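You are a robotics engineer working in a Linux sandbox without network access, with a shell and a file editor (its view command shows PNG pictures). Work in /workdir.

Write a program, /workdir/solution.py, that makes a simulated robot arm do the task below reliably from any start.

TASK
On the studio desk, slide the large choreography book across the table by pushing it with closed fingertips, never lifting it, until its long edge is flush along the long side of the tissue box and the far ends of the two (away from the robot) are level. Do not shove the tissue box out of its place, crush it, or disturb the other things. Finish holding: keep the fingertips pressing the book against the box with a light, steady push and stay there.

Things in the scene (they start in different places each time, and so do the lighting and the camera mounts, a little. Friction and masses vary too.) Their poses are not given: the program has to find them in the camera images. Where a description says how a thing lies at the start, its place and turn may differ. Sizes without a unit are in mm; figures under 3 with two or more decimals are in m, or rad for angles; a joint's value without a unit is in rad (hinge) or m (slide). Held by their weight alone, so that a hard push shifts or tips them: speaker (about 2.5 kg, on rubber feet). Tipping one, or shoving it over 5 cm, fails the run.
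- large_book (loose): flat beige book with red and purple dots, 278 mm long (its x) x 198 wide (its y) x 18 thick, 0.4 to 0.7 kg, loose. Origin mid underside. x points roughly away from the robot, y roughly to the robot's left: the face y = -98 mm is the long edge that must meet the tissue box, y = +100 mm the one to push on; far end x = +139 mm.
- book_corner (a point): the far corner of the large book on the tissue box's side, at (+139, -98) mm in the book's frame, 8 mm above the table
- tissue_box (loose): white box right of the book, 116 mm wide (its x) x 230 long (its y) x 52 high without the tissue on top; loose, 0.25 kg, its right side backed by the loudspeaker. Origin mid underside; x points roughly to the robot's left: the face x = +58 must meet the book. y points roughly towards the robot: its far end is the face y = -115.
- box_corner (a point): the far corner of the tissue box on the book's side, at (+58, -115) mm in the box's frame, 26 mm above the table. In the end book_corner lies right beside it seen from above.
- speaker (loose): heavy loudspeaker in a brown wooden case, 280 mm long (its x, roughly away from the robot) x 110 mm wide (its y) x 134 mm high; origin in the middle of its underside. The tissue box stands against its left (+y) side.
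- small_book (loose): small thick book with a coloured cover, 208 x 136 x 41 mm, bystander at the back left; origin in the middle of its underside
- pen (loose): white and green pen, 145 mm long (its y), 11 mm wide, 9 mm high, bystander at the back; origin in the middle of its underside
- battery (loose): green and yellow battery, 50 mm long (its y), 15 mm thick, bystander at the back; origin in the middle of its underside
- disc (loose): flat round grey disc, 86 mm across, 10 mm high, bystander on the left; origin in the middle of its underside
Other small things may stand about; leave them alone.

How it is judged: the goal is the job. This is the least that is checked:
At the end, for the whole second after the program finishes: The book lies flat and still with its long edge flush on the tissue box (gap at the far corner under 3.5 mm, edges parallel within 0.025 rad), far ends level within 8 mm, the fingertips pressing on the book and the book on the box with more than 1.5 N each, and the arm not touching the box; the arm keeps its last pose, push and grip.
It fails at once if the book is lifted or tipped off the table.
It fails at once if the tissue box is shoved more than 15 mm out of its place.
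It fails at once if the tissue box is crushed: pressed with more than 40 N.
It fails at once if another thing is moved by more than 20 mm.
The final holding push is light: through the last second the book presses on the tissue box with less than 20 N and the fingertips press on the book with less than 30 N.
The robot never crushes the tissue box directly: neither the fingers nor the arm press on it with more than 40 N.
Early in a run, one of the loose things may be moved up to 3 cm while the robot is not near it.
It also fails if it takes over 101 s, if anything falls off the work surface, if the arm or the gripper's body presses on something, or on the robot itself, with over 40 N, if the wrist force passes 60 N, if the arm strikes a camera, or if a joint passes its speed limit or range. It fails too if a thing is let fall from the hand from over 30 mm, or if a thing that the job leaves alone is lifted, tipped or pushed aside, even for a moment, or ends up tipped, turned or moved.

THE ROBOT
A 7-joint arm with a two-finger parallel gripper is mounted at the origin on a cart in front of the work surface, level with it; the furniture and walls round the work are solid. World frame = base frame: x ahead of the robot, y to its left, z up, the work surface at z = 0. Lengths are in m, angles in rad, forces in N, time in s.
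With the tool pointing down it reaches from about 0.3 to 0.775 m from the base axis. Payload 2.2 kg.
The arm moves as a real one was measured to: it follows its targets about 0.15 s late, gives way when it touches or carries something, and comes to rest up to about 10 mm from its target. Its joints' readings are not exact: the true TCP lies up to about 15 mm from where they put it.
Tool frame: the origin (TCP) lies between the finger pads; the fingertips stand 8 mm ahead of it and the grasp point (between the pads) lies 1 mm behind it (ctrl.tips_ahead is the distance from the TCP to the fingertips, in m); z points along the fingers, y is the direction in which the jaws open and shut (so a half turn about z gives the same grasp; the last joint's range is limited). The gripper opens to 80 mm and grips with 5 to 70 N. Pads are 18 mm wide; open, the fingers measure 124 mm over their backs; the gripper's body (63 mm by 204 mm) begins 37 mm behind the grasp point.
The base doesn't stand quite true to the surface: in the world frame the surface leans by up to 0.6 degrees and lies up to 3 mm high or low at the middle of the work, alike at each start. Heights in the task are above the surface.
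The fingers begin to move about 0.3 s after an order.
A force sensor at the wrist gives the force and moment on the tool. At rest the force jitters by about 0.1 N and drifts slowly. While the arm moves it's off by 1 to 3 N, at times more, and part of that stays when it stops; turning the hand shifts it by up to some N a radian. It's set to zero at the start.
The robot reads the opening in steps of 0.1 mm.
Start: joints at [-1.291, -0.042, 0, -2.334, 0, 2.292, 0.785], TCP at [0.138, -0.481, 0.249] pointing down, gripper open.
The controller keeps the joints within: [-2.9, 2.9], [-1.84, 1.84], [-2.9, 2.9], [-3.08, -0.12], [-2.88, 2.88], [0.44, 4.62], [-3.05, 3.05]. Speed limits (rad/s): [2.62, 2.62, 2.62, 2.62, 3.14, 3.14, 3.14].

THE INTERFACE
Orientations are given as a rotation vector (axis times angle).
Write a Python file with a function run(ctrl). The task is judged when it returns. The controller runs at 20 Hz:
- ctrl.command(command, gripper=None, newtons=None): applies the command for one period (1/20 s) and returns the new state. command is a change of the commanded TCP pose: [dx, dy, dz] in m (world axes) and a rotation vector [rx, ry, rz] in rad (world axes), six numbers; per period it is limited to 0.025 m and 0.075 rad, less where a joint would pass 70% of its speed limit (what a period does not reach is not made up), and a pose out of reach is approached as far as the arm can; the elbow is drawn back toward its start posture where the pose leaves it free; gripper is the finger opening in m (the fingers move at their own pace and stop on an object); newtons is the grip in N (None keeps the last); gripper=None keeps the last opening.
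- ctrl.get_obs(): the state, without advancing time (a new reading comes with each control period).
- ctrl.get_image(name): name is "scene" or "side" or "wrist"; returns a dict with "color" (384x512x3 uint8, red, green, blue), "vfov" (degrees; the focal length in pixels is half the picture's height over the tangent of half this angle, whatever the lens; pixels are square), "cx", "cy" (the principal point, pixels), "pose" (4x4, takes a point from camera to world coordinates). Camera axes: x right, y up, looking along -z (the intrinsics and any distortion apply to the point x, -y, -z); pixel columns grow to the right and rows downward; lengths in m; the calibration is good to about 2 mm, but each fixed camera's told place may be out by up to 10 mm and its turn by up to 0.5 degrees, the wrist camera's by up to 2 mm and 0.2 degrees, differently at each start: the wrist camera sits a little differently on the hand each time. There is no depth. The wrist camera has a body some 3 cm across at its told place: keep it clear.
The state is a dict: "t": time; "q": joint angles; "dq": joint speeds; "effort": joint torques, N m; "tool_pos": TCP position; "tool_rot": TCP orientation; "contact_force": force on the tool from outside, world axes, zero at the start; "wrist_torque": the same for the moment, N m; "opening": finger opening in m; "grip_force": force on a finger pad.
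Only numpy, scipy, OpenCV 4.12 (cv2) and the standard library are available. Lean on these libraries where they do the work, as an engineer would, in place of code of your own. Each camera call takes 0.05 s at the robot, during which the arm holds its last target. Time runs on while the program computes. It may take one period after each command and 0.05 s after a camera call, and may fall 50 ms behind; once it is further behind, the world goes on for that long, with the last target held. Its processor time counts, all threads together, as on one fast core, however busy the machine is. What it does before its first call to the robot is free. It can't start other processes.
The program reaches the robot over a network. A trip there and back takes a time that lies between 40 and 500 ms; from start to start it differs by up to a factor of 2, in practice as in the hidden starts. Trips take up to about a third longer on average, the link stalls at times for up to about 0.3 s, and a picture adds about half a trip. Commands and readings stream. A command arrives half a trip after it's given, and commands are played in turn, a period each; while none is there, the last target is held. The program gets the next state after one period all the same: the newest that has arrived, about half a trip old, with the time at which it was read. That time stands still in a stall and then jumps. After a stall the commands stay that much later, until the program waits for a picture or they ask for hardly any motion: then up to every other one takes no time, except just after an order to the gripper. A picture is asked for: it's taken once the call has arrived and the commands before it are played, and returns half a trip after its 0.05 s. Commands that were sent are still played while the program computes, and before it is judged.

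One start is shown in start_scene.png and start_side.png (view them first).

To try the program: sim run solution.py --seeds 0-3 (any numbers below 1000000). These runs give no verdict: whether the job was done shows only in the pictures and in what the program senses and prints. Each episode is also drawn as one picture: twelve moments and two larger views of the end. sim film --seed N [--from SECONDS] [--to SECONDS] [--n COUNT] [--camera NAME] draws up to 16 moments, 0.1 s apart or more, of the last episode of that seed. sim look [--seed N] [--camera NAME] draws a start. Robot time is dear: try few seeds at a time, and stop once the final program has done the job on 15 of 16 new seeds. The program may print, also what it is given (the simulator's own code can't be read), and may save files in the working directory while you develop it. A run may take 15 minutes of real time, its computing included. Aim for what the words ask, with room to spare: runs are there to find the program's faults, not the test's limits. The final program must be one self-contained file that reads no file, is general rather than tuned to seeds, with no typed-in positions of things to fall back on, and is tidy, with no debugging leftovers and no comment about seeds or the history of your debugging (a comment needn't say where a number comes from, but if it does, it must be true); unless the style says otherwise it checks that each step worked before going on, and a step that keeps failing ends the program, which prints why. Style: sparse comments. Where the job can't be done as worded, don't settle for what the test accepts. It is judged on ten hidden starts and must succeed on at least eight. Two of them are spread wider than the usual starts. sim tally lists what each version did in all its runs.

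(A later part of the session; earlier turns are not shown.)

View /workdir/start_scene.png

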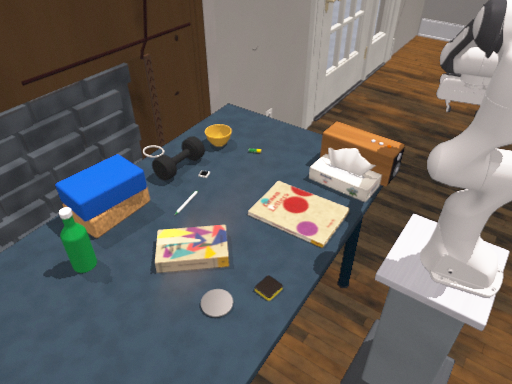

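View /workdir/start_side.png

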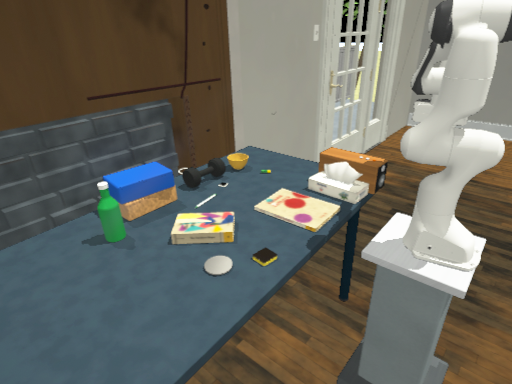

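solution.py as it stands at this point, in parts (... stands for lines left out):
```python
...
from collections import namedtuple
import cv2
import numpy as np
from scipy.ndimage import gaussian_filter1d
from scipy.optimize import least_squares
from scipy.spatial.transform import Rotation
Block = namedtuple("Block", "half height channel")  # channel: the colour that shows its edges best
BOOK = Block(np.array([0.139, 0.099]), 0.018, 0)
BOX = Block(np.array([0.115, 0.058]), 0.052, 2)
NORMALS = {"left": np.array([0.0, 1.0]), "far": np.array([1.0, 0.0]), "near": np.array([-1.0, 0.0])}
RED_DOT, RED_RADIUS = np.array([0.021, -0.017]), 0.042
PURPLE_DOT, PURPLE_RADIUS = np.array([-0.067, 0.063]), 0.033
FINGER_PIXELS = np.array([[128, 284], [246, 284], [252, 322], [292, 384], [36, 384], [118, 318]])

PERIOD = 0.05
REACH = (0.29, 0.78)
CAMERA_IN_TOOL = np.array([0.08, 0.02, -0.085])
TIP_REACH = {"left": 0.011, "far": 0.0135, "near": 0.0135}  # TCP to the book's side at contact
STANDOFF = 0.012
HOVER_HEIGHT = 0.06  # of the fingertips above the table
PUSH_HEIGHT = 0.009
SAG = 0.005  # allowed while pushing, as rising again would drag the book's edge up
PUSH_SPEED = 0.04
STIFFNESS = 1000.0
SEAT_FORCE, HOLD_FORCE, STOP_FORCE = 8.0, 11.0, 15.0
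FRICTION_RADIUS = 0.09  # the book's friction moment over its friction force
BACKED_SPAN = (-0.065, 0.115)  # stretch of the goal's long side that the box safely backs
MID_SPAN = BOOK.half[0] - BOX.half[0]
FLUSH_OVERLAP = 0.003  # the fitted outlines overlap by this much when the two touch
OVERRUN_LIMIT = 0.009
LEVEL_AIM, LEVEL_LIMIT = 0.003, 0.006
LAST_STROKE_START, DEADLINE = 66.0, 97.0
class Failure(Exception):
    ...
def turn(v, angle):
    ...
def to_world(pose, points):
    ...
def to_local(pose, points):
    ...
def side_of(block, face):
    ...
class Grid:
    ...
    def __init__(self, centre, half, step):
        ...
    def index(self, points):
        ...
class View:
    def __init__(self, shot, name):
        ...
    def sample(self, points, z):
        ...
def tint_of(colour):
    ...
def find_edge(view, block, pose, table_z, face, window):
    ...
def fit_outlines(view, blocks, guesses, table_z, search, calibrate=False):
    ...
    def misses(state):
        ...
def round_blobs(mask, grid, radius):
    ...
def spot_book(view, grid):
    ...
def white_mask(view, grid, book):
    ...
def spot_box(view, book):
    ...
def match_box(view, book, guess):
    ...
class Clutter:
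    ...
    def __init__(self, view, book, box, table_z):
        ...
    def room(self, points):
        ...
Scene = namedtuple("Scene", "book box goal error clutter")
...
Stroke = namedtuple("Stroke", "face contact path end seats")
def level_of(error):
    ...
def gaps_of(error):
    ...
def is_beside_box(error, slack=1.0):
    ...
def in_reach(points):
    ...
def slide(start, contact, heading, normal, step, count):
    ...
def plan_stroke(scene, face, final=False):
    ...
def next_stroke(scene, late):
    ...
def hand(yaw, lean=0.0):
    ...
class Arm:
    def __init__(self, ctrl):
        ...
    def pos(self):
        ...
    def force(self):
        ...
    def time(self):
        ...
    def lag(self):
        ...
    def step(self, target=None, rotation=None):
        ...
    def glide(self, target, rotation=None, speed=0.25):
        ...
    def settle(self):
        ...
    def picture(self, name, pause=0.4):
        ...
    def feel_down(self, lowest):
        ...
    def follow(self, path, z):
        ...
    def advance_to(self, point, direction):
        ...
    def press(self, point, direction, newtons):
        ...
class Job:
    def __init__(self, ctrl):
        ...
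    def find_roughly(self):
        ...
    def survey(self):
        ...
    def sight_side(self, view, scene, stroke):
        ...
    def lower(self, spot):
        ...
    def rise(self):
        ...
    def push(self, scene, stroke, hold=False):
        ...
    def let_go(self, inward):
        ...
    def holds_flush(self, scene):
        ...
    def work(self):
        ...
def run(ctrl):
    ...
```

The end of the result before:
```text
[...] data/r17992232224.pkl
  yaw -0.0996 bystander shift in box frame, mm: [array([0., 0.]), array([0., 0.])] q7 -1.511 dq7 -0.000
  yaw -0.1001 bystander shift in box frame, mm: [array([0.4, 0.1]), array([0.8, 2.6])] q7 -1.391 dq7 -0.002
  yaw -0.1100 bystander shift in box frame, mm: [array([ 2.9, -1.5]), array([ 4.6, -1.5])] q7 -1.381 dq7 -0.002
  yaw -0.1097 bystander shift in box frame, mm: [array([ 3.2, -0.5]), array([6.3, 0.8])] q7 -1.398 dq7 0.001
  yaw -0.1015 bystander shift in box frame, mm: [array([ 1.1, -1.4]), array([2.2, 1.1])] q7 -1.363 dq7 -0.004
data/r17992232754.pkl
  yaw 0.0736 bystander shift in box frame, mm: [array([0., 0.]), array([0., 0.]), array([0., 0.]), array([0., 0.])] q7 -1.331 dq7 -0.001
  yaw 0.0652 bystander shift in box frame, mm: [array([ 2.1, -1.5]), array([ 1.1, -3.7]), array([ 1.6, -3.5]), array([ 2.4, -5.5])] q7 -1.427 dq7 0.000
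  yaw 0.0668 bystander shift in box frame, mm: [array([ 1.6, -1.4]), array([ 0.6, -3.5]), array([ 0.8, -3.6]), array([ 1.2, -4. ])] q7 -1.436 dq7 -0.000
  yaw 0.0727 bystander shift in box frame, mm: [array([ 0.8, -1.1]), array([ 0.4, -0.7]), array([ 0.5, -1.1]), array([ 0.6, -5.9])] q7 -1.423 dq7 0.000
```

```bash
cd /workdir; sed -i 's/"near": 0.0135}/"near": 0.0145}/' solution.py; sed -n '1,45p;255,700p' solution.py; awk 'length>118' solution.py
```

```text
"""Push the large book flush and level against the tissue box, then hold it there.

The wrist camera measures book and box together from above. One planned stroke of the
fingertips follows each look, until only the final press is left.
Planar poses are (x, y, yaw), with x along the thing's length, away from the robot.
"""
from collections import namedtuple

import cv2
import numpy as np
from scipy.ndimage import gaussian_filter1d
from scipy.optimize import least_squares
from scipy.spatial.transform import Rotation

Block = namedtuple("Block", "half height channel")  # channel: the colour that shows its edges best
BOOK = Block(np.array([0.139, 0.099]), 0.018, 0)
BOX = Block(np.array([0.115, 0.058]), 0.052, 2)
NORMALS = {"left": np.array([0.0, 1.0]), "far": np.array([1.0, 0.0]), "near": np.array([-1.0, 0.0])}
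RED_DOT, RED_RADIUS = np.array([0.021, -0.017]), 0.042
PURPLE_DOT, PURPLE_RADIUS = np.array([-0.067, 0.063]), 0.033
FINGER_PIXELS = np.array([[128, 284], [246, 284], [252, 322], [292, 384], [36, 384], [118, 318]])

PERIOD = 0.05
REACH = (0.29, 0.78)
CAMERA_IN_TOOL = np.array([0.08, 0.02, -0.085])
TIP_REACH = {"left": 0.011, "far": 0.0135, "near": 0.0145}  # TCP to the book's side at contact
STANDOFF = 0.012
HOVER_HEIGHT = 0.06  # of the fingertips above the table
PUSH_HEIGHT = 0.009
SAG = 0.005  # allowed while pushing, as rising again would drag the book's edge up
PUSH_SPEED = 0.04
STIFFNESS = 1000.0
SEAT_FORCE, HOLD_FORCE, STOP_FORCE = 8.0, 11.0, 15.0
FRICTION_RADIUS = 0.09  # the book's friction moment over its friction force
BACKED_SPAN = (-0.065, 0.115)  # stretch of the goal's long side that the box safely backs
MID_SPAN = BOOK.half[0] - BOX.half[0]
FLUSH_OVERLAP = 0.003  # the fitted outlines overlap by this much when the two touch
OVERRUN_LIMIT = 0.009
LEVEL_AIM, LEVEL_LIMIT = 0.003, 0.006
LAST_STROKE_START, DEADLINE = 66.0, 97.0


class Failure(Exception):
    pass

        table_tint, table_green = np.median(tint[around]), np.percentile(colour[..., 1][around], 80)
        bare = (np.abs(tint - table_tint) < 0.27) & (colour[..., 1] < 1.5 * table_green)
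        bare &= colour[..., 1] < 1.2 * colour[..., 2]
        things = free & ~bare & (grid.points[..., 0] > REACH[0] + 0.03)  # nearer in is the floor
        things &= to_local(box, grid.points)[..., 1] > BOX.half[1] - 0.03
        things = cv2.morphologyEx(things.astype(np.uint8), cv2.MORPH_OPEN, np.ones((3, 3), np.uint8))
        self.distance = cv2.distanceTransform(1 - things, cv2.DIST_L2, 3) * grid.step

    def room(self, points):
        return self.distance[self.grid.index(points)]


# ---------------------------------------------------------------- planning

# The goal frame is the book's wanted pose. Scene.error is the book's pose in that frame.
Scene = namedtuple("Scene", "book box goal error clutter")
# path: poses of the TCP in the goal frame, the first at contact; end: the book's pose afterwards.
Stroke = namedtuple("Stroke", "face contact path end seats")


def level_of(error):
    """How far the book's far corner stands beyond the box's."""
    return to_world(error, BOOK.half * [1, -1])[..., 0] - BOOK.half[0]


def gaps_of(error):
    """Gaps to the box at the near and the far end of the stretch the two share."""
    gaps = []
    for x in (np.maximum(error[..., 0] - BOOK.half[0], BOOK.half[0] - 2 * BOX.half[0]),
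              np.minimum(error[..., 0], 0.0) + BOOK.half[0]):
        gaps.append(error[..., 1] + (x - error[..., 0]) * np.tan(error[..., 2])
                    + BOOK.half[1] * (1 - 1 / np.cos(error[..., 2])))
    return np.stack(gaps, -1)


def is_beside_box(error, slack=1.0):
    return abs(error[2]) < 0.025 * slack and gaps_of(error).max() < 0.012 * slack


def in_reach(points):
    radius = np.linalg.norm(points, axis=-1)
    return (radius > REACH[0]) & (radius < REACH[1])


def slide(start, contact, heading, normal, step, count):
    """Quasi-static straight pushes without slip: book poses and force slants, step by step."""
    poses, slants = [np.tile(start, (len(contact), 1))], []
    lever = turn(contact, np.pi / 2)
    for _ in range(count):
        tip = turn(heading, -poses[-1][:, 2]) * step
        spin = (lever * tip).sum(1) / (FRICTION_RADIUS ** 2 + (contact ** 2).sum(1))
        shift = tip - spin[:, None] * lever
        slants.append(np.arccos(np.clip(-shift @ normal / np.linalg.norm(shift, axis=1), -1, 1)))
        poses.append(poses[-1] + np.c_[turn(shift, poses[-1][:, 2]), spin])
    return np.array(poses[1:]), np.maximum.accumulate(slants)


def plan_stroke(scene, face, final=False):
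    """The best straight push on one side of the book, or None if none is possible."""
    middle, normal, along, half = side_of(BOOK, face)
    start = scene.error
    spots = np.arange(0.02 - half, half - 0.019, 0.004)
    angles = [-start[2]] if final else np.arange(-0.6, 0.61, 0.03)
    spots, angles = (a.ravel() for a in np.meshgrid(spots, angles))
    contact = middle + spots[:, None] * along
    poses, slants = slide(start, contact, turn(-normal, angles + start[2]), normal, 0.002, 100)
    gap, level, yaw = gaps_of(poses).min(-1), level_of(poses), poses[..., 2]
    tips = to_world(poses, contact + TIP_REACH[face] * normal)

    entry = to_world(scene.book, contact + (TIP_REACH[face] + STANDOFF) * normal)
    entry_room = scene.clutter.room(entry)
    rim = [[1, 1], [1, 0.5], [1, 0], [1, -0.5], [1, -1], [0.5, 1], [0, 1], [-0.5, 1], [-1, 1], [-1, 0], [-1, -1]]
    rim_room = np.min([scene.clutter.room(to_world(scene.goal, to_world(poses[::3], point)))
                       for point in BOOK.half * rim], 0).repeat(3, 0)[:len(poses)]
    rim_room = np.minimum.accumulate(rim_room)
    allowed = in_reach(entry) & in_reach(to_world(scene.goal, tips)) & (slants < 0.45)
    allowed &= (entry_room > 0.024) & (rim_room >= min(0.012, rim_room[0].max() - 0.003))
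    cost = (slants / 0.3) ** 2 + (np.maximum(0.035 - entry_room, 0) / 0.005) ** 2
    cost += (np.maximum(0.025 - rim_room, 0) / 0.008) ** 2

    if face == "left":
        touched = np.maximum.accumulate(gap <= 0)
        allowed[1:] &= ~touched[:-1]
        backed = (level + spots > BACKED_SPAN[0]) & (level + spots < BACKED_SPAN[1])
        seats = touched & backed
        if final:
            allowed = seats & (np.cumsum(seats, 0) == 1)
        near_end = to_world(scene.goal, np.array([-BOOK.half[0] - 0.035, 0.0]))
        miss = level - (0.005 if in_reach(near_end) else 0.012)  # an overshoot may be beyond repair
        cost += (yaw / 0.04) ** 2 + np.abs(miss) / np.where(miss > 0, 0.01, 0.005)
        cost += np.where(seats, 0, 14 + np.abs(gap) / 0.02)
        far_end = to_world(scene.goal, to_world(poses, np.array([BOOK.half[0] + 0.035, 0.0])))
        cost += np.maximum(np.linalg.norm(far_end, axis=-1) - REACH[1], 0) / 0.001
        # Pressed too near the corner that touches first, the book jams before it is flush.
        best_spot = MID_SPAN + np.clip(2.5 * yaw, -0.04, 0.04)
        cost += ((level + spots - best_spot) / (0.01 if is_beside_box(start, 2) else 0.1)) ** 2
    else:
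        seats = np.zeros(gap.shape, bool)
        hand = 0.102 * np.abs(np.sin(yaw)) + 0.04
        allowed &= (np.minimum.accumulate(gap) > -0.002) & (tips[..., 1] - hand > -BOOK.half[1])
        cost += (level / 0.004) ** 2 + (yaw / 0.02) ** 2 + (spots / 0.03) ** 2
        cost += np.abs(gap - 0.003) / (0.002 + 0.2 * gaps_of(start).min())
    if not allowed.any():
        return None
    k, i = np.unravel_index(np.where(allowed, cost, np.inf).argmin(), cost.shape)

    tip = contact[i] + TIP_REACH[face] * normal
    way = [start, poses[k, i]]
    if seats[k, i]:
        way.append(np.array([level[k, i], 0.0, 0.0]))
    elif face != "left" and abs(level[k, i]) < 0.005:
        way[-1] = way[-1] - [level[k, i], 0.0, 0.0]
    path = np.array([np.r_[to_world(pose, tip), pose[2]] for pose in way])
    return Stroke(face, contact[i], path, way[-1], bool(seats[k, i]))


def next_stroke(scene, late):
    """The stroke to make now, and whether it is the final press."""
    level = level_of(scene.error)
    end = "far" if level > 0 else "near"
    close = abs(level) < LEVEL_LIMIT and is_beside_box(scene.error, 1.5)
    options = [("left", False), (end, False)]
    if abs(level) > 0.08 or (abs(level) > LEVEL_AIM and is_beside_box(scene.error, 2)):
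        options = [(end, False)]
        if close or not is_beside_box(scene.error):
            options.append(("left", close))
    if (abs(level) < LEVEL_AIM and is_beside_box(scene.error)) or (late and close):
        options = [("left", True)]
    for face, final in options:
        stroke = plan_stroke(scene, face, final)
        if stroke is not None:
            return stroke, final
    raise Failure("the book cannot be pushed within reach and clear of other things")


# ---------------------------------------------------------------- motion

def hand(yaw, lean=0.0):
    """Fingers down, jaws along the direction yaw, the camera on the left."""
    return Rotation.from_euler("xz", [lean, yaw]) * Rotation.from_euler("xz", [np.pi, np.pi / 2])


class Arm:
    def __init__(self, ctrl):
        self.ctrl = ctrl
        self.state = ctrl.get_obs()
        self.target = self.pos.copy()
        self.rotation = Rotation.from_rotvec(self.state["tool_rot"])
        self.tare = np.zeros(3)
        self.picture_times = []
        self.state = ctrl.command(np.zeros(6), gripper=0.0)

    @property
    def pos(self):
        return np.asarray(self.state["tool_pos"])

    @property
    def force(self):
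        return self.state["contact_force"] - self.tare

    @property
    def time(self):
        return self.state["t"]

    @property
    def lag(self):
        """Time from a command to its showing in the readings. A picture takes 1.5 trips."""
        return 0.2 + np.median(self.picture_times[1:] or [0.7]) / 1.5

    def step(self, target=None, rotation=None):
        target = self.target if target is None else target
        rotation = self.rotation if rotation is None else rotation
        change = np.r_[target - self.target, (rotation * self.rotation.inv()).as_rotvec()]
        self.state = self.ctrl.command(change)
        self.target, self.rotation = np.array(target), rotation
        if self.time > DEADLINE:
            raise Failure("out of time")

    def glide(self, target, rotation=None, speed=0.25):
        """Smooth straight move at the given mean speed."""
        start, facing = self.target, self.rotation
        swing = np.zeros(3) if rotation is None else (rotation * facing.inv()).as_rotvec()
        distance = np.linalg.norm(target - start)
        seconds = max(distance / speed, np.linalg.norm(swing) / 0.8, 1.6 * np.sqrt(distance), 0.15)
        for share in 0.5 - 0.5 * np.cos(np.linspace(0, np.pi, int(seconds / PERIOD) + 2)[1:]):
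            self.step(start + share * (target - start), Rotation.from_rotvec(share * swing) * facing)

    def settle(self):
        """Wait until the readings show the arm at rest; returns the mean force."""
        began, history = self.time, []
        while self.time < began + 2.5:
            self.step()
            history.append((self.time, self.pos, self.force))
            recent = {t: (p, f) for t, p, f in history if t > self.time - 0.18}
            places, forces = zip(*recent.values())
            if self.time > began + self.lag + 0.1 and len(recent) > 2 and np.ptp(places, axis=0).max() < 0.0004:
                break
        return np.mean(forces, 0)

    def picture(self, name, pause=0.4):
        for _ in range(round(pause / PERIOD)):
            self.step()
        shot = self.ctrl.get_image(name)
        asked, self.state = self.time, self.ctrl.get_obs()
        self.picture_times.append(self.time - asked)
        return View(shot, name)

    def feel_down(self, lowest):
        """Creep down until something is touched. Returns the TCP's height there, or None."""
        while self.target[2] > lowest:
            self.step(self.target - [0, 0, 0.01 * PERIOD])
            if self.force[2] > 2.5 and self.settle()[2] > 3.0:
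                return self.pos[2]
        return self.pos[2] if self.settle()[2] > 3.0 else None

    def follow(self, path, z):
        """Run along planar poses, trimming height and sideways drift. Stops on a hard push."""
        lengths = np.r_[0, np.cumsum(np.linalg.norm(np.diff(path[:, :2], axis=0), axis=1) + 1e-6)]
        marks = np.linspace(0, lengths[-1], int(lengths[-1] / (PUSH_SPEED * PERIOD)) + 3)
        poses = np.stack([np.interp(marks, lengths, column) for column in path.T], 1)
        sideways = turn(np.gradient(poses[:, :2], axis=0), np.pi / 2)
        sideways /= np.linalg.norm(sideways, axis=1, keepdims=True) + 1e-9
        trim = self.target - np.r_[poses[0, :2], z]
        for pose in poses[1:]:
            k = np.linalg.norm(poses[:, :2] - self.pos[:2], axis=1).argmin()
            drift = np.r_[sideways[k] * (sideways[k] @ (poses[k, :2] - self.pos[:2])), np.clip(self.pos[2], z - SAG, z) - self.pos[2]]
            trim += 0.03 * np.clip(drift, -0.005, 0.005)
            self.step(np.r_[pose[:2], z] + trim, hand(pose[2]))
            if np.linalg.norm(self.force) > STOP_FORCE:
                self.glide(self.target - np.r_[turn(sideways[k], -np.pi / 2), 0] * 0.6 * PUSH_SPEED * self.lag)
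                return False
        return True

    def advance_to(self, point, direction):
        """Make up in small steps what the arm falls short of a point, from one side only."""
        for _ in range(4):
            force = self.settle()
            short = (point - self.pos[:2]) @ direction
            if short < 0.0008 or np.linalg.norm(force) > HOLD_FORCE:
                return
            self.glide(self.target + np.r_[direction, 0] * min(short, 0.015), speed=0.025)

    def press(self, point, direction, newtons):
        """Lean along a direction, and slightly down, with a given force; give up well past the point."""
        for _ in range(8):
            force = self.settle()
            lack = newtons + force[:2] @ direction
            if -3.5 < lack < 1.5 and force[2] > -1.0:
                return True
            if (self.pos[:2] - point) @ direction > OVERRUN_LIMIT:
                break
            ahead = np.clip(lack / STIFFNESS, -0.008, 0.008)
            down = np.clip((0.5 - force[2]) / STIFFNESS, 0.0, 0.002)
            self.glide(self.target + np.r_[ahead * direction, -down], speed=0.025)
        return False


# ---------------------------------------------------------------- the job

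class Job:
    def __init__(self, ctrl):
        self.arm = Arm(ctrl)
        self.tips_ahead = ctrl.tips_ahead
        self.book = self.box = None
        self.table_z = 0.0
        self.touches = []
        self.bias = np.zeros(2)  # where things are seen close up, less where they are seen from above
        self.doubted = False
        self.overrun = 0.0
        self.slack = dict.fromkeys(NORMALS, 0.0)  # learnt: how much further a side must be pushed

    def find_roughly(self):
        for name in ("scene", "side", "scene"):
            view = self.arm.picture(name, pause=0)
            self.book = spot_book(view, Grid(np.array([0.55, 0.0]), 0.6, 0.004))
            self.box = None if self.book is None else spot_box(view, self.book)
            if self.box is not None:
                return
        raise Failure("the fixed cameras do not show the book and the box")

    def survey(self):
        """Measure book and box from just over the box's left edge, where no walls show."""
        for attempt in range(3):
            rotation = hand(self.box[2], lean=0.58)
            eye = np.r_[to_world(self.box, np.array([0.0, BOX.half[1] - 0.025])), 0.53 + 0.03 * attempt]
            self.arm.glide(eye - rotation.apply(CAMERA_IN_TOOL), rotation)
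            view = self.arm.picture("wrist", pause=0.5)
            book = spot_book(view, Grid(self.book[:2], 0.3, 0.003))
            if book is None:
                continue
            (book,), table_z, _ = fit_outlines(view, [BOOK], [book], 0.0, 0.016, calibrate=True)
            box = match_box(view, book, self.box)
            (book, box), table_z, (book_seen, box_seen) = fit_outlines(
                view, [BOOK, BOX], [book, box], table_z, 0.01, calibrate=True)
            if box_seen["left"] < 0.1 or box_seen["far"] < 0.03:
                continue
            self.book, self.box = book, box
            if book_seen["left"] > 0.1 and min(book_seen["far"], book_seen["near"]) > 0.05:
                break
        else:
            raise Failure("the outlines of the book and the box cannot be made out")
        if not self.touches:
            self.table_z = table_z
        goal = np.r_[to_world(box, np.array([-MID_SPAN, BOX.half[1] + BOOK.half[1] - FLUSH_OVERLAP])), box[2]]
        error = np.r_[to_local(goal, book[:2]), book[2] - box[2]]
        near, far = 1000 * gaps_of(error)
        print(f"{self.arm.time:5.1f} s  level {1000 * level_of(error):+.1f} mm, "
              f"gaps {near:.1f} / {far:.1f} mm, angle {error[2]:+.3f} rad")
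        overlap = min(gaps_of(error).min(), 0.0)  # can only be an error of measurement
        goal[:2] = to_world(goal, np.array([0.0, overlap]))
        error[1] -= overlap
        return Scene(book, box, goal, error, Clutter(view, book, box, table_z))

    def sight_side(self, view, scene, stroke):
        """Bias that puts the side to be pushed where a close view shows it, or None."""
        expected = scene.book + np.r_[self.bias, 0]
        (book,), _, (seen,) = fit_outlines(view, [BOOK], [expected], self.table_z, 0.025)
        if seen[stroke.face] < 0.045 or abs(book[2] - expected[2]) > 0.06:
            return None
        shift = turn(to_world(book, stroke.contact) - to_world(expected, stroke.contact), -book[2])
        known = np.array([max(seen["far"], seen["near"]), seen["left"]]) >= 0.045
        return self.bias + turn(shift * known, book[2])

    def lower(self, spot):
        """Bring the fingertips down to pushing height. Returns the TCP's height, or None if blocked."""
        arm = self.arm
        known = [z for place, z in self.touches if np.linalg.norm(place - spot) < 0.07]
        if known:
            self.table_z = known[-1]
        floor = self.table_z + self.tips_ahead
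        aim = spot + np.clip(arm.target[:2] - arm.pos[:2], -0.008, 0.008)
        arm.tare = np.array(arm.state["contact_force"])
        arm.glide(np.r_[aim, arm.target[2]])
        arm.glide(np.r_[aim, floor + PUSH_HEIGHT], speed=0.05)
        if not known:
            touch = arm.feel_down(floor - 0.018)
            if touch is not None:
                if touch > floor + 0.012:
                    return None
                floor, self.table_z = touch, touch - self.tips_ahead
                self.touches.append((spot, self.table_z))
            arm.glide(np.r_[aim, floor + PUSH_HEIGHT + 0.003])
        height = floor + PUSH_HEIGHT
        for _ in range(3):
            force = arm.settle()
            if force[2] > 4.0 and arm.pos[2] > height + 0.003:
                return None
            if abs(height - arm.pos[2]) < 0.002:
                break
            arm.glide(arm.target + [0, 0, height - arm.pos[2]])
        arm.tare = arm.tare + force
        return height

    def rise(self):
        self.arm.glide(np.r_[self.arm.target[:2], self.table_z + self.tips_ahead + HOVER_HEIGHT])

    def push(self, scene, stroke, hold=False):
        """Carry out a stroke. Returns False if things were not where they were expected."""
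        arm, normal = self.arm, NORMALS[stroke.face]
        outward = turn(normal, scene.book[2])
        entry = to_world(scene.goal, stroke.path[0, :2]) + STANDOFF * outward
        arm.glide(np.r_[entry + self.bias, self.table_z + self.tips_ahead + HOVER_HEIGHT], hand(scene.book[2]))
        view = arm.picture("wrist", pause=0.6)
        bias = self.sight_side(view, scene, stroke)
        if not self.doubted and (bias is None or np.linalg.norm(bias - self.bias) > 0.022):
            self.doubted = True
            print("the book is not where it was seen; looking again")
            self.rise()
            return False
        if bias is not None:
            self.bias = bias
        height = self.lower(entry + self.bias)
        if height is None:
            print("something is under the fingertips; looking again")
            self.rise()
            return False
        self.doubted = False
        bias = self.sight_side(view, scene, stroke)  # again, with the table's height as felt
        if bias is not None:
            self.bias = bias

        path = np.c_[to_world(scene.goal, stroke.path[:, :2]) + self.bias, scene.goal[2] + stroke.path[:, 2]]
        inward = -turn(normal, path[-1, 2])
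        finish = path[-1, :2] + self.slack[stroke.face] * inward
        path[-1, :2] = finish + (0.005 if stroke.seats else -0.002) * inward
        free = arm.follow(np.vstack([np.r_[arm.pos[:2], path[0, 2]], path]), height)
        if stroke.seats:
            if not arm.press(finish, inward, HOLD_FORCE if hold else SEAT_FORCE):
                print("the box did not back the book where expected; looking again")
                self.let_go(inward)
                return False
        elif free and stroke.face != "left":
            arm.advance_to(finish, inward)
        else:
            arm.settle()
        self.overrun = (arm.pos[:2] - finish) @ inward
        print(f"{arm.time:5.1f} s  pushed the {stroke.face} side with {-arm.force[:2] @ inward:.1f} N, "
              f"{1000 * self.overrun:+.1f} mm past the planned end")
        if not hold:
            self.let_go(inward)
        return True

    def let_go(self, inward):
        arm = self.arm
        arm.glide(arm.target - np.r_[inward, 0] * (max((arm.target - arm.pos)[:2] @ inward, 0) + 0.012))
        self.rise()

    def holds_flush(self, scene):
        """Check the final press: the book is parallel, as far in as it can go, and held steadily."""
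        arm, inward = self.arm, turn([0.0, -1.0], scene.goal[2])
        view = arm.picture("wrist", pause=0)
        expected = scene.goal + np.r_[self.bias, 0]
        (book,), _, (seen,) = fit_outlines(view, [BOOK], [expected], self.table_z, 0.012)
        angle = book[2] - scene.goal[2]
        pushes = []
        for _ in range(15):
            arm.step()
            pushes.append(-arm.force[:2] @ inward)
        print(f"{arm.time:5.1f} s  holding with {min(pushes):.1f} to {max(pushes):.1f} N, angle {angle:+.3f} rad")
        if (abs(self.overrun) < OVERRUN_LIMIT and seen["left"] > 0.03 and abs(angle) < 0.035
                and HOLD_FORCE - 3 < min(pushes) and max(pushes) < HOLD_FORCE + 5):
            return True
        if arm.time > DEADLINE - 16:
            raise Failure("the final press could not be confirmed, and there is no time for another")
        self.let_go(inward)
        return False

    def work(self):
        arm = self.arm
        self.find_roughly()
        arm.glide(np.r_[turn(arm.target[:2], 0.45), 0.40], hand(-np.pi / 2))
        scene, setbacks = self.survey(), 0
        while setbacks < 4:
            stroke, final = next_stroke(scene, late=arm.time > LAST_STROKE_START)
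            pushed = self.push(scene, stroke, hold=final)
            if final and pushed and self.holds_flush(scene):
                print("done: the book is held against the box")
                return
            scene, setbacks = self.survey(), setbacks + (final or not pushed)
            if pushed and stroke.face != "left":
                normal = NORMALS[stroke.face]
                short = (to_world(scene.error, stroke.contact) - to_world(stroke.end, stroke.contact)) @ normal
                self.slack[stroke.face] += np.clip(short + self.overrun, -0.006, 0.006)
        raise Failure("the book could not be reached or seated in four tries")


            drift = np.r_[sideways[k] * (sideways[k] @ (poses[k, :2] - self.pos[:2])), np.clip(self.pos[2], z - SAG, z) - self.pos[2]]
```

```bash
cd /workdir; python3 - <<'E'
s=open('solution.py').read()
def rep(a,b):
    global s
    assert s.count(a)==1,(s.count(a),a)
    s=s.replace(a,b)
rep("            drift = np.r_[sideways[k] * (sideways[k] @ (poses[k, :2] - self.pos[:2])), np.clip(self.pos[2], z - SAG, z) - self.pos[2]]\n",
"""            aside = sideways[k] @ (poses[k, :2] - self.pos[:2])
            drift = np.r_[aside * sideways[k], np.clip(self.pos[2], z - SAG, z) - self.pos[2]]
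""")
rep("abs(angle) < 0.035","abs(angle) < 0.025")
rep("        hand = 0.102 * np.abs(np.sin(yaw)) + 0.04\n","        hand_width = 0.102 * np.abs(np.sin(yaw)) + 0.04\n")
rep("tips[..., 1] - hand >","tips[..., 1] - hand_width >")
rep("def picture(self, name, pause=0.4)","def picture(self, name, pause)")
open('solution.py','w').write(s)
E
md5sum solution.py; sim run solution.py --seeds 1000-1003; sim run solution.py --seeds 1004-1007
```

```text
aca4636e551ad6a066bcff76df0aaa01  solution.py
seed 1000: ran (52.86 s, 0.62 s of it while the program computed)
  peaks (forces smoothed over 0.04 s; joint_speed as a share of its limit): {'wrist_N': 12.67, 'joint_speed': 0.38}
  printed:
      5.5 s  level +40.4 mm, gaps 121.6 / 96.7 mm, angle -0.110 rad
     19.8 s  pushed the left side with 6.8 N, +0.5 mm past the planned end
     23.4 s  level +9.6 mm, gaps 0.7 / 0.0 mm, angle -0.003 rad
     34.1 s  pushed the far side with 2.4 N, +0.1 mm past the planned end
     37.6 s  level -0.2 mm, gaps 1.4 / 1.1 mm, angle -0.001 rad
     49.8 s  pushed the left side with 10.1 N, +0.8 mm past the planned end
     51.1 s  holding with 10.1 to 10.5 N, angle +0.003 rad
    done: the book is held against the box
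seed 1001: ran (49.13 s, 0.58 s of it while the program computed)
  peaks (forces smoothed over 0.04 s; joint_speed as a share of its limit): {'wrist_N': 10.64, 'joint_speed': 0.36}
  printed:
      5.2 s  level +63.9 mm, gaps 78.7 / 112.2 mm, angle +0.146 rad
     18.4 s  pushed the left side with 7.1 N, -0.4 mm past the planned end
     21.9 s  level +7.7 mm, gaps 5.4 / 0.7 mm, angle -0.020 rad
     31.7 s  pushed the far side with 2.2 N, -0.2 mm past the planned end
     35.0 s  level +0.8 mm, gaps 4.9 / 1.2 mm, angle -0.016 rad
     46.3 s  pushed the left side with 10.4 N, -0.5 mm past the planned end
     47.6 s  holding with 10.4 to 10.7 N, angle +0.000 rad
    done: the book is held against the box
seed 1002: ran (49.78 s, 0.62 s of it while the program computed)
  peaks (forces smoothed over 0.04 s; joint_speed as a share of its limit): {'wrist_N': 14.05, 'joint_speed': 0.43}
  printed:
      5.2 s  level +59.1 mm, gaps 93.2 / 79.2 mm, angle -0.066 rad
     17.9 s  pushed the left side with 7.0 N, -0.1 mm past the planned end
     21.5 s  level +24.5 mm, gaps 0.7 / -0.5 mm, angle -0.005 rad
     31.9 s  pushed the far side with 1.6 N, -0.2 mm past the planned end
     35.1 s  level +0.3 mm, gaps 3.9 / 2.6 mm, angle -0.006 rad
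     46.9 s  pushed the left side with 11.2 N, -0.4 mm past the planned end
     48.1 s  holding with 11.3 to 11.5 N, angle +0.003 rad
    done: the book is held against the box
seed 1003: ran (51.25 s, 0.6 s of it while the program computed)
  peaks (forces smoothed over 0.04 s; joint_speed as a share of its limit): {'wrist_N': 17.9, 'joint_speed': 0.43}
  printed:
      5.5 s  level +33.3 mm, gaps 116.8 / 99.9 mm, angle -0.074 rad
     19.4 s  pushed the left side with 7.6 N, -0.3 mm past the planned end
     23.1 s  level +8.6 mm, gaps 0.6 / 0.6 mm, angle +0.000 rad
     33.6 s  pushed the far side with 1.3 N, -0.1 mm past the planned end
     37.0 s  level +0.6 mm, gaps 1.5 / 0.5 mm, angle -0.004 rad
     48.2 s  pushed the left side with 10.7 N, -0.8 mm past the planned end
     49.5 s  holding with 10.8 to 11.1 N, angle +0.005 rad
    done: the book is held against the box
seed 1000 drawn, picture: /workdir/pics/film_18_1000.png
seed 1001 drawn, picture: /workdir/pics/film_18_1001.png
seed 1002 drawn, picture: /workdir/pics/film_18_1002.png
seed 1003 drawn, picture: /workdir/pics/film_18_1003.png
4 run
seed 1004: ran (47.8 s, 0.61 s of it while the program computed)
  peaks (forces smoothed over 0.04 s; joint_speed as a share of its limit): {'wrist_N': 10.82, 'joint_speed': 0.38}
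  printed:
      5.1 s  level +27.2 mm, gaps 121.3 / 92.4 mm, angle -0.125 rad
     18.0 s  pushed the left side with 7.5 N, -1.6 mm past the planned end
     21.4 s  level +3.5 mm, gaps 0.1 / 0.3 mm, angle +0.001 rad
     31.6 s  pushed the far side with 1.8 N, -0.0 mm past the planned end
     34.9 s  level +0.0 mm, gaps 0.4 / 0.3 mm, angle -0.000 rad
     45.0 s  pushed the left side with 9.9 N, -1.1 mm past the planned end
     46.1 s  holding with 9.8 to 10.1 N, angle +0.005 rad
    done: the book is held against the box
seed 1005: ran (51.17 s, 0.6 s of it while the program computed)
  peaks (forces smoothed over 0.04 s; joint_speed as a share of its limit): {'wrist_N': 15.5, 'joint_speed': 0.43}
  printed:
      5.5 s  level +35.8 mm, gaps 100.2 / 67.3 mm, angle -0.144 rad
     19.0 s  pushed the left side with 7.4 N, +0.9 mm past the planned end
     22.5 s  level +15.5 mm, gaps 0.2 / 0.8 mm, angle +0.002 rad
     33.2 s  pushed the far side with 1.8 N, -0.2 mm past the planned end
     36.6 s  level +0.3 mm, gaps 1.9 / 1.5 mm, angle -0.002 rad
     48.2 s  pushed the left side with 10.3 N, +2.8 mm past the planned end
     49.5 s  holding with 10.5 to 10.9 N, angle +0.011 rad
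    done: the book is held against the box
seed 1006: ran (51.43 s, 0.63 s of it while the program computed)
  peaks (forces smoothed over 0.04 s; joint_speed as a share of its limit): {'wrist_N': 9.87, 'joint_speed': 0.37}
  printed:
      5.4 s  level +59.0 mm, gaps 95.5 / 67.0 mm, angle -0.139 rad
     19.1 s  pushed the left side with 6.9 N, +2.4 mm past the planned end
     22.6 s  level +30.4 mm, gaps 0.8 / -0.2 mm, angle -0.005 rad
     33.3 s  pushed the far side with 1.6 N, -0.1 mm past the planned end
     36.8 s  level -0.2 mm, gaps 3.1 / 2.5 mm, angle -0.002 rad
     48.5 s  pushed the left side with 9.7 N, +3.4 mm past the planned end
     49.8 s  holding with 9.7 to 10.1 N, angle +0.006 rad
    done: the book is held against the box
seed 1007: ran (49.17 s, 0.61 s of it while the program computed)
  peaks (forces smoothed over 0.04 s; joint_speed as a share of its limit): {'wrist_N': 9.73, 'joint_speed': 0.37}
  printed:
      5.1 s  level +43.9 mm, gaps 67.3 / 65.8 mm, angle -0.006 rad
     17.9 s  pushed the left side with 7.3 N, +2.6 mm past the planned end
     21.3 s  level +29.5 mm, gaps 0.2 / 0.4 mm, angle +0.001 rad
     31.9 s  pushed the far side with 1.8 N, -0.1 mm past the planned end
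     35.2 s  level -0.1 mm, gaps 4.0 / 1.1 mm, angle -0.012 rad
     46.3 s  pushed the left side with 10.0 N, +3.1 mm past the planned end
     47.6 s  holding with 9.9 to 10.1 N, angle +0.004 rad
    done: the book is held against the box
seed 1004 drawn, picture: /workdir/pics/film_22_1004.png
seed 1005 drawn, picture: /workdir/pics/film_22_1005.png
seed 1006 drawn, picture: /workdir/pics/film_22_1006.png
seed 1007 drawn, picture: /workdir/pics/film_22_1007.png
4 run
```

View /workdir/pics/film_18_1001.png

```bash
cd /workdir; sim run solution.py --seeds 1008-1011; sim run solution.py --seeds 1012-1015
```

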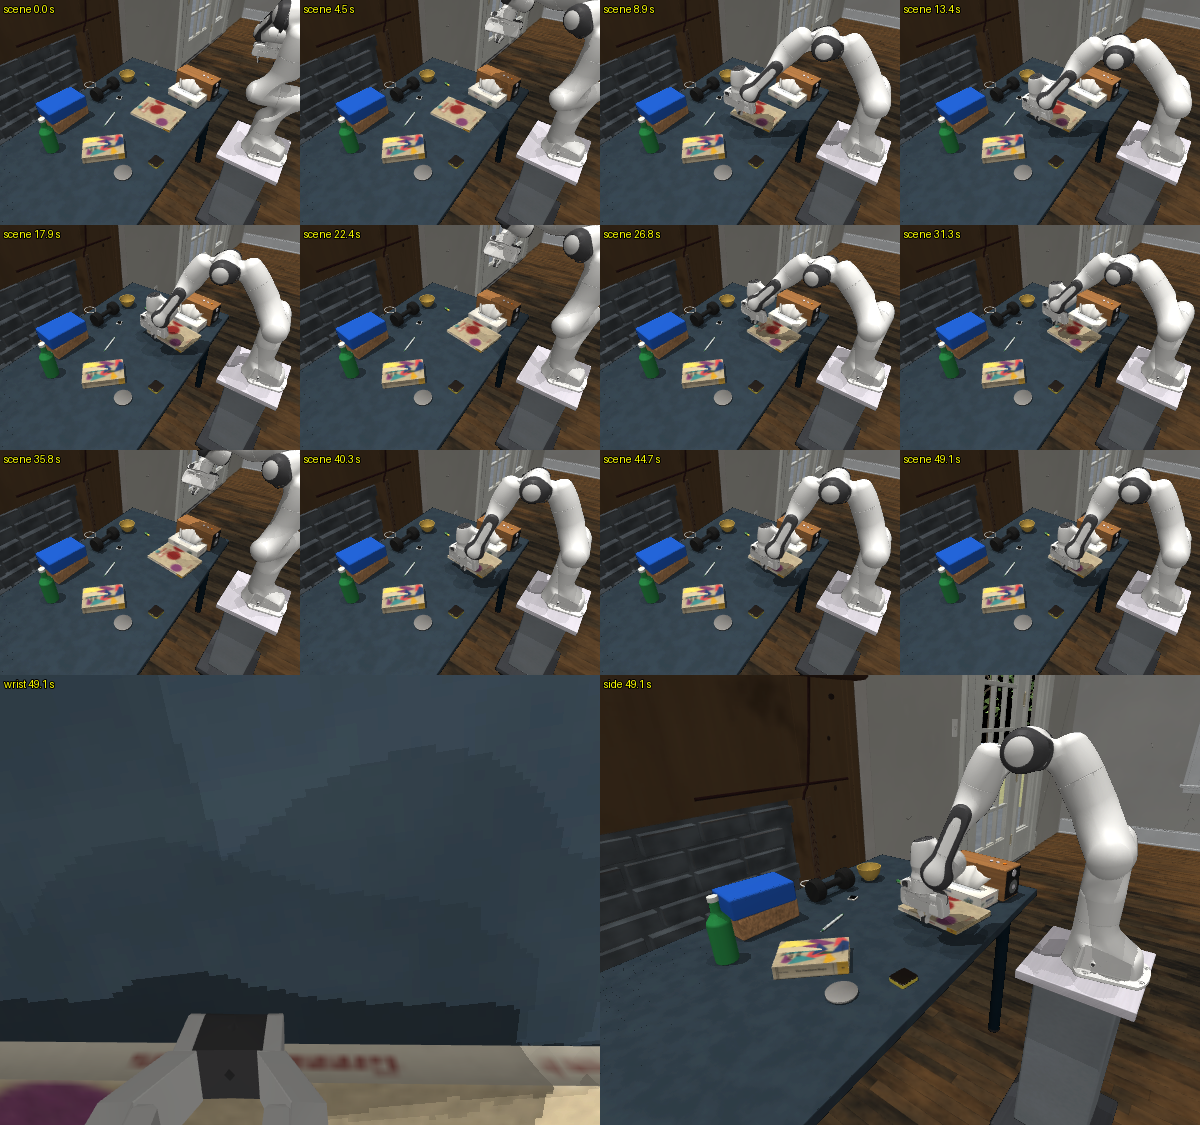

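```text
seed 1008: ran (37.68 s, 0.42 s of it while the program computed)
  peaks (forces smoothed over 0.04 s; joint_speed as a share of its limit): {'wrist_N': 13.19, 'joint_speed': 0.4}
  printed:
      5.5 s  level +19.2 mm, gaps 98.4 / 67.9 mm, angle -0.132 rad
     19.1 s  pushed the left side with 7.2 N, -0.0 mm past the planned end
     22.6 s  level +0.5 mm, gaps 0.5 / -0.1 mm, angle -0.003 rad
     34.5 s  pushed the left side with 10.7 N, +0.3 mm past the planned end
     35.9 s  holding with 10.6 to 11.0 N, angle +0.006 rad
    done: the book is held against the box
seed 1009: ran (47.48 s, 0.65 s of it while the program computed)
  peaks (forces smoothed over 0.04 s; joint_speed as a share of its limit): {'wrist_N': 10.27, 'joint_speed': 0.41}
  printed:
      5.1 s  level +6.0 mm, gaps 93.5 / 48.4 mm, angle -0.194 rad
     17.7 s  pushed the left side with 7.4 N, +0.2 mm past the planned end
     21.1 s  level +6.0 mm, gaps 0.1 / 0.2 mm, angle +0.001 rad
     30.5 s  pushed the far side with 1.5 N, -0.3 mm past the planned end
     33.8 s  level -0.2 mm, gaps 0.4 / 0.3 mm, angle -0.000 rad
     44.7 s  pushed the left side with 10.1 N, -0.2 mm past the planned end
     45.9 s  holding with 10.0 to 10.3 N, angle -0.003 rad
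    done: the book is held against the box
seed 1010: ran (52.12 s, 0.62 s of it while the program computed)
  peaks (forces smoothed over 0.04 s; joint_speed as a share of its limit): {'wrist_N': 16.15, 'joint_speed': 0.41}
  printed:
      5.3 s  level +79.3 mm, gaps 64.1 / 79.2 mm, angle +0.073 rad
     19.0 s  pushed the left side with 7.8 N, +1.7 mm past the planned end
     22.6 s  level +42.5 mm, gaps 4.9 / -0.7 mm, angle -0.024 rad
     33.6 s  pushed the far side with 2.0 N, -0.3 mm past the planned end
     37.2 s  level -0.0 mm, gaps 4.8 / 3.2 mm, angle -0.007 rad
     49.1 s  pushed the left side with 11.3 N, +0.9 mm past the planned end
     50.5 s  holding with 11.3 to 11.7 N, angle +0.004 rad
    done: the book is held against the box
seed 1011: ran (52.48 s, 0.6 s of it while the program computed)
  peaks (forces smoothed over 0.04 s; joint_speed as a share of its limit): {'wrist_N': 10.41, 'joint_speed': 0.38}
  printed:
      5.2 s  level +69.9 mm, gaps 97.9 / 86.5 mm, angle -0.056 rad
     19.3 s  pushed the left side with 7.1 N, +0.2 mm past the planned end
     23.1 s  level +26.0 mm, gaps 0.3 / 0.1 mm, angle -0.001 rad
     34.0 s  pushed the far side with 1.7 N, -0.1 mm past the planned end
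     37.4 s  level -0.9 mm, gaps 4.2 / 1.8 mm, angle -0.010 rad
     49.3 s  pushed the left side with 10.3 N, +1.5 mm past the planned end
     50.8 s  holding with 10.3 to 10.5 N, angle +0.005 rad
    done: the book is held against the box
seed 1008 drawn, picture: /workdir/pics/film_26_1008.png
seed 1009 drawn, picture: /workdir/pics/film_26_1009.png
seed 1010 drawn, picture: /workdir/pics/film_26_1010.png
seed 1011 drawn, picture: /workdir/pics/film_26_1011.png
4 run
seed 1012: ran (48.34 s, 0.63 s of it while the program computed)
  peaks (forces smoothed over 0.04 s; joint_speed as a share of its limit): {'wrist_N': 10.81, 'joint_speed': 0.37}
  printed:
      5.1 s  level +46.4 mm, gaps 92.2 / 61.1 mm, angle -0.143 rad
     17.4 s  pushed the left side with 6.6 N, -0.9 mm past the planned end
     20.9 s  level +27.9 mm, gaps 0.6 / -0.1 mm, angle -0.003 rad
     31.1 s  pushed the far side with 2.0 N, -0.1 mm past the planned end
     34.4 s  level -2.3 mm, gaps 3.2 / 2.6 mm, angle -0.003 rad
     45.5 s  pushed the left side with 10.5 N, +0.1 mm past the planned end
     46.8 s  holding with 10.5 to 10.8 N, angle +0.007 rad
    done: the book is held against the box
seed 1013: ran (36.65 s, 0.43 s of it while the program computed)
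  peaks (forces smoothed over 0.04 s; joint_speed as a share of its limit): {'wrist_N': 10.08, 'joint_speed': 0.37}
  printed:
      5.3 s  level +34.9 mm, gaps 115.2 / 74.6 mm, angle -0.180 rad
     18.8 s  pushed the left side with 6.8 N, -0.4 mm past the planned end
     22.4 s  level +2.2 mm, gaps 0.5 / -0.1 mm, angle -0.003 rad
     33.6 s  pushed the left side with 10.5 N, +0.7 mm past the planned end
     35.0 s  holding with 10.2 to 10.5 N, angle +0.006 rad
    done: the book is held against the box
seed 1014: ran (48.83 s, 0.66 s of it while the program computed)
  peaks (forces smoothed over 0.04 s; joint_speed as a share of its limit): {'wrist_N': 10.97, 'joint_speed': 0.37}
  printed:
      5.1 s  level +71.4 mm, gaps 55.6 / 103.4 mm, angle +0.210 rad
     18.4 s  pushed the left side with 7.5 N, +1.3 mm past the planned end
     21.8 s  level +28.9 mm, gaps 1.6 / -0.3 mm, angle -0.009 rad
     31.7 s  pushed the far side with 1.7 N, -0.2 mm past the planned end
     34.9 s  level +0.1 mm, gaps 3.2 / 2.8 mm, angle -0.001 rad
     46.1 s  pushed the left side with 10.6 N, -0.9 mm past the planned end
     47.3 s  holding with 10.7 to 11.1 N, angle +0.001 rad
    done: the book is held against the box
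seed 1015: ran (48.0 s, 0.64 s of it while the program computed)
  peaks (forces smoothed over 0.04 s; joint_speed as a share of its limit): {'wrist_N': 11.35, 'joint_speed': 0.39}
  printed:
      5.2 s  level +49.0 mm, gaps 81.9 / 56.4 mm, angle -0.117 rad
     16.9 s  pushed the left side with 6.7 N, -0.3 mm past the planned end
     20.3 s  level +29.1 mm, gaps 3.3 / 0.2 mm, angle -0.013 rad
     30.8 s  pushed the far side with 2.1 N, -0.1 mm past the planned end
     34.0 s  level +1.2 mm, gaps 3.3 / 2.1 mm, angle -0.005 rad
     45.3 s  pushed the left side with 10.7 N, +0.5 mm past the planned end
     46.4 s  holding with 10.8 to 11.2 N, angle +0.003 rad
    done: the book is held against the box
seed 1012 drawn, picture: /workdir/pics/film_30_1012.png
seed 1013 drawn, picture: /workdir/pics/film_30_1013.png
seed 1014 drawn, picture: /workdir/pics/film_30_1014.png
seed 1015 drawn, picture: /workdir/pics/film_30_1015.png
4 run
```

```bash
cd /workdir; python3 -c "
import cv2,glob,numpy as np
T=[]
for s in range(1000,1016):
    m=cv2.imread(glob.glob(f'pics/film_*_{s}.png')[0]); a=m[:225,:300]; b=m[450:675,900:1200]
    d=np.clip(cv2.absdiff(a,b).astype(int)*4,0,255).astype(np.uint8)
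    T.append(cv2.resize(np.hstack([b[50:205,25:240],d[50:205,25:240]]),None,fx=1.15,fy=1.15))
cv2.imwrite('m.png',np.vstack([np.hstack(T[i:i+4]) for i in range(0,16,4)]))"; sim tally; md5sum solution.py; rm -f t?.py devA.py devB.py survey.py show.py m2.png; rm -rf __pycache__
```

View /workdir/m.png

```text
version 1, survey.py: 1 runs, on seeds 1; peak wrist force 1 N, highest fall 0 mm, largest shift of a thing to be left alone 0 mm
version 2, survey.py: 1 runs, on seeds 1; peak wrist force 1 N, highest fall 0 mm, largest shift of a thing to be left alone 0 mm
version 3, survey.py: 1 runs, on seeds 1; peak wrist force 13 N, highest fall 0 mm, largest shift of a thing to be left alone 2 mm
version 4, dev.py: 9 runs, on seeds 2-3,6-11; peak wrist force 19 N, highest fall 0 mm, largest shift of a thing to be left alone 2 mm
version 5, devA.py: 1 runs, on seeds 12; peak wrist force 15 N, highest fall 0 mm, largest shift of a thing to be left alone 2 mm
version 6, devB.py: 1 runs, on seeds 14; peak wrist force 13 N, highest fall 0 mm, largest shift of a thing to be left alone 1 mm
version 7, solution.py as it stands: 16 runs, on seeds 1000-1015; peak wrist force 18 N, highest fall 0 mm, largest shift of a thing to be left alone 2 mm
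aca4636e551ad6a066bcff76df0aaa01  solution.py
```

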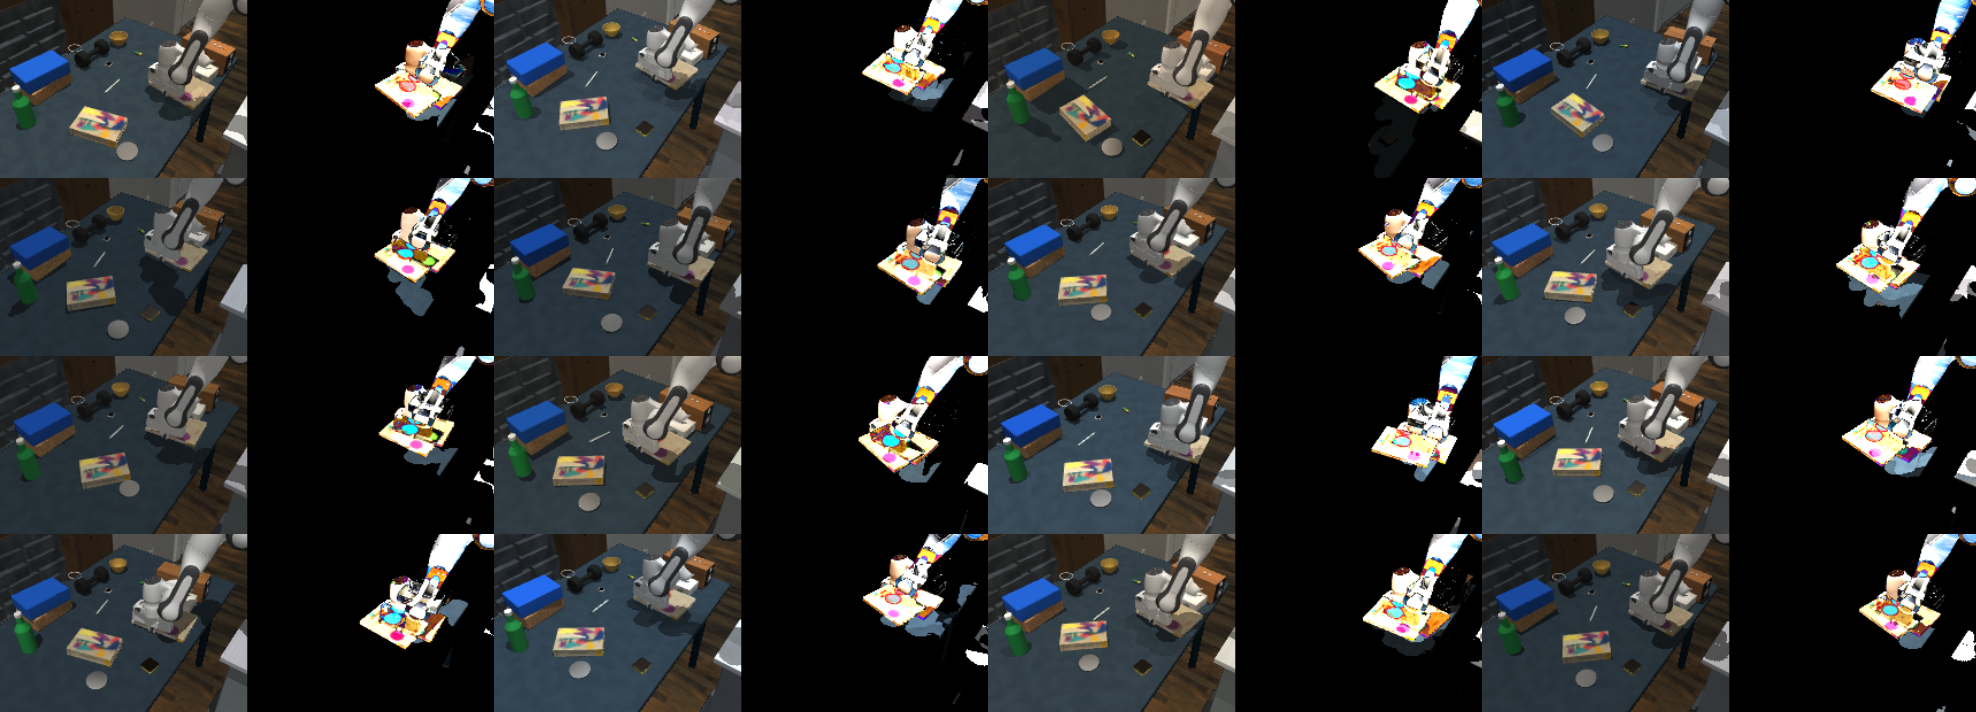

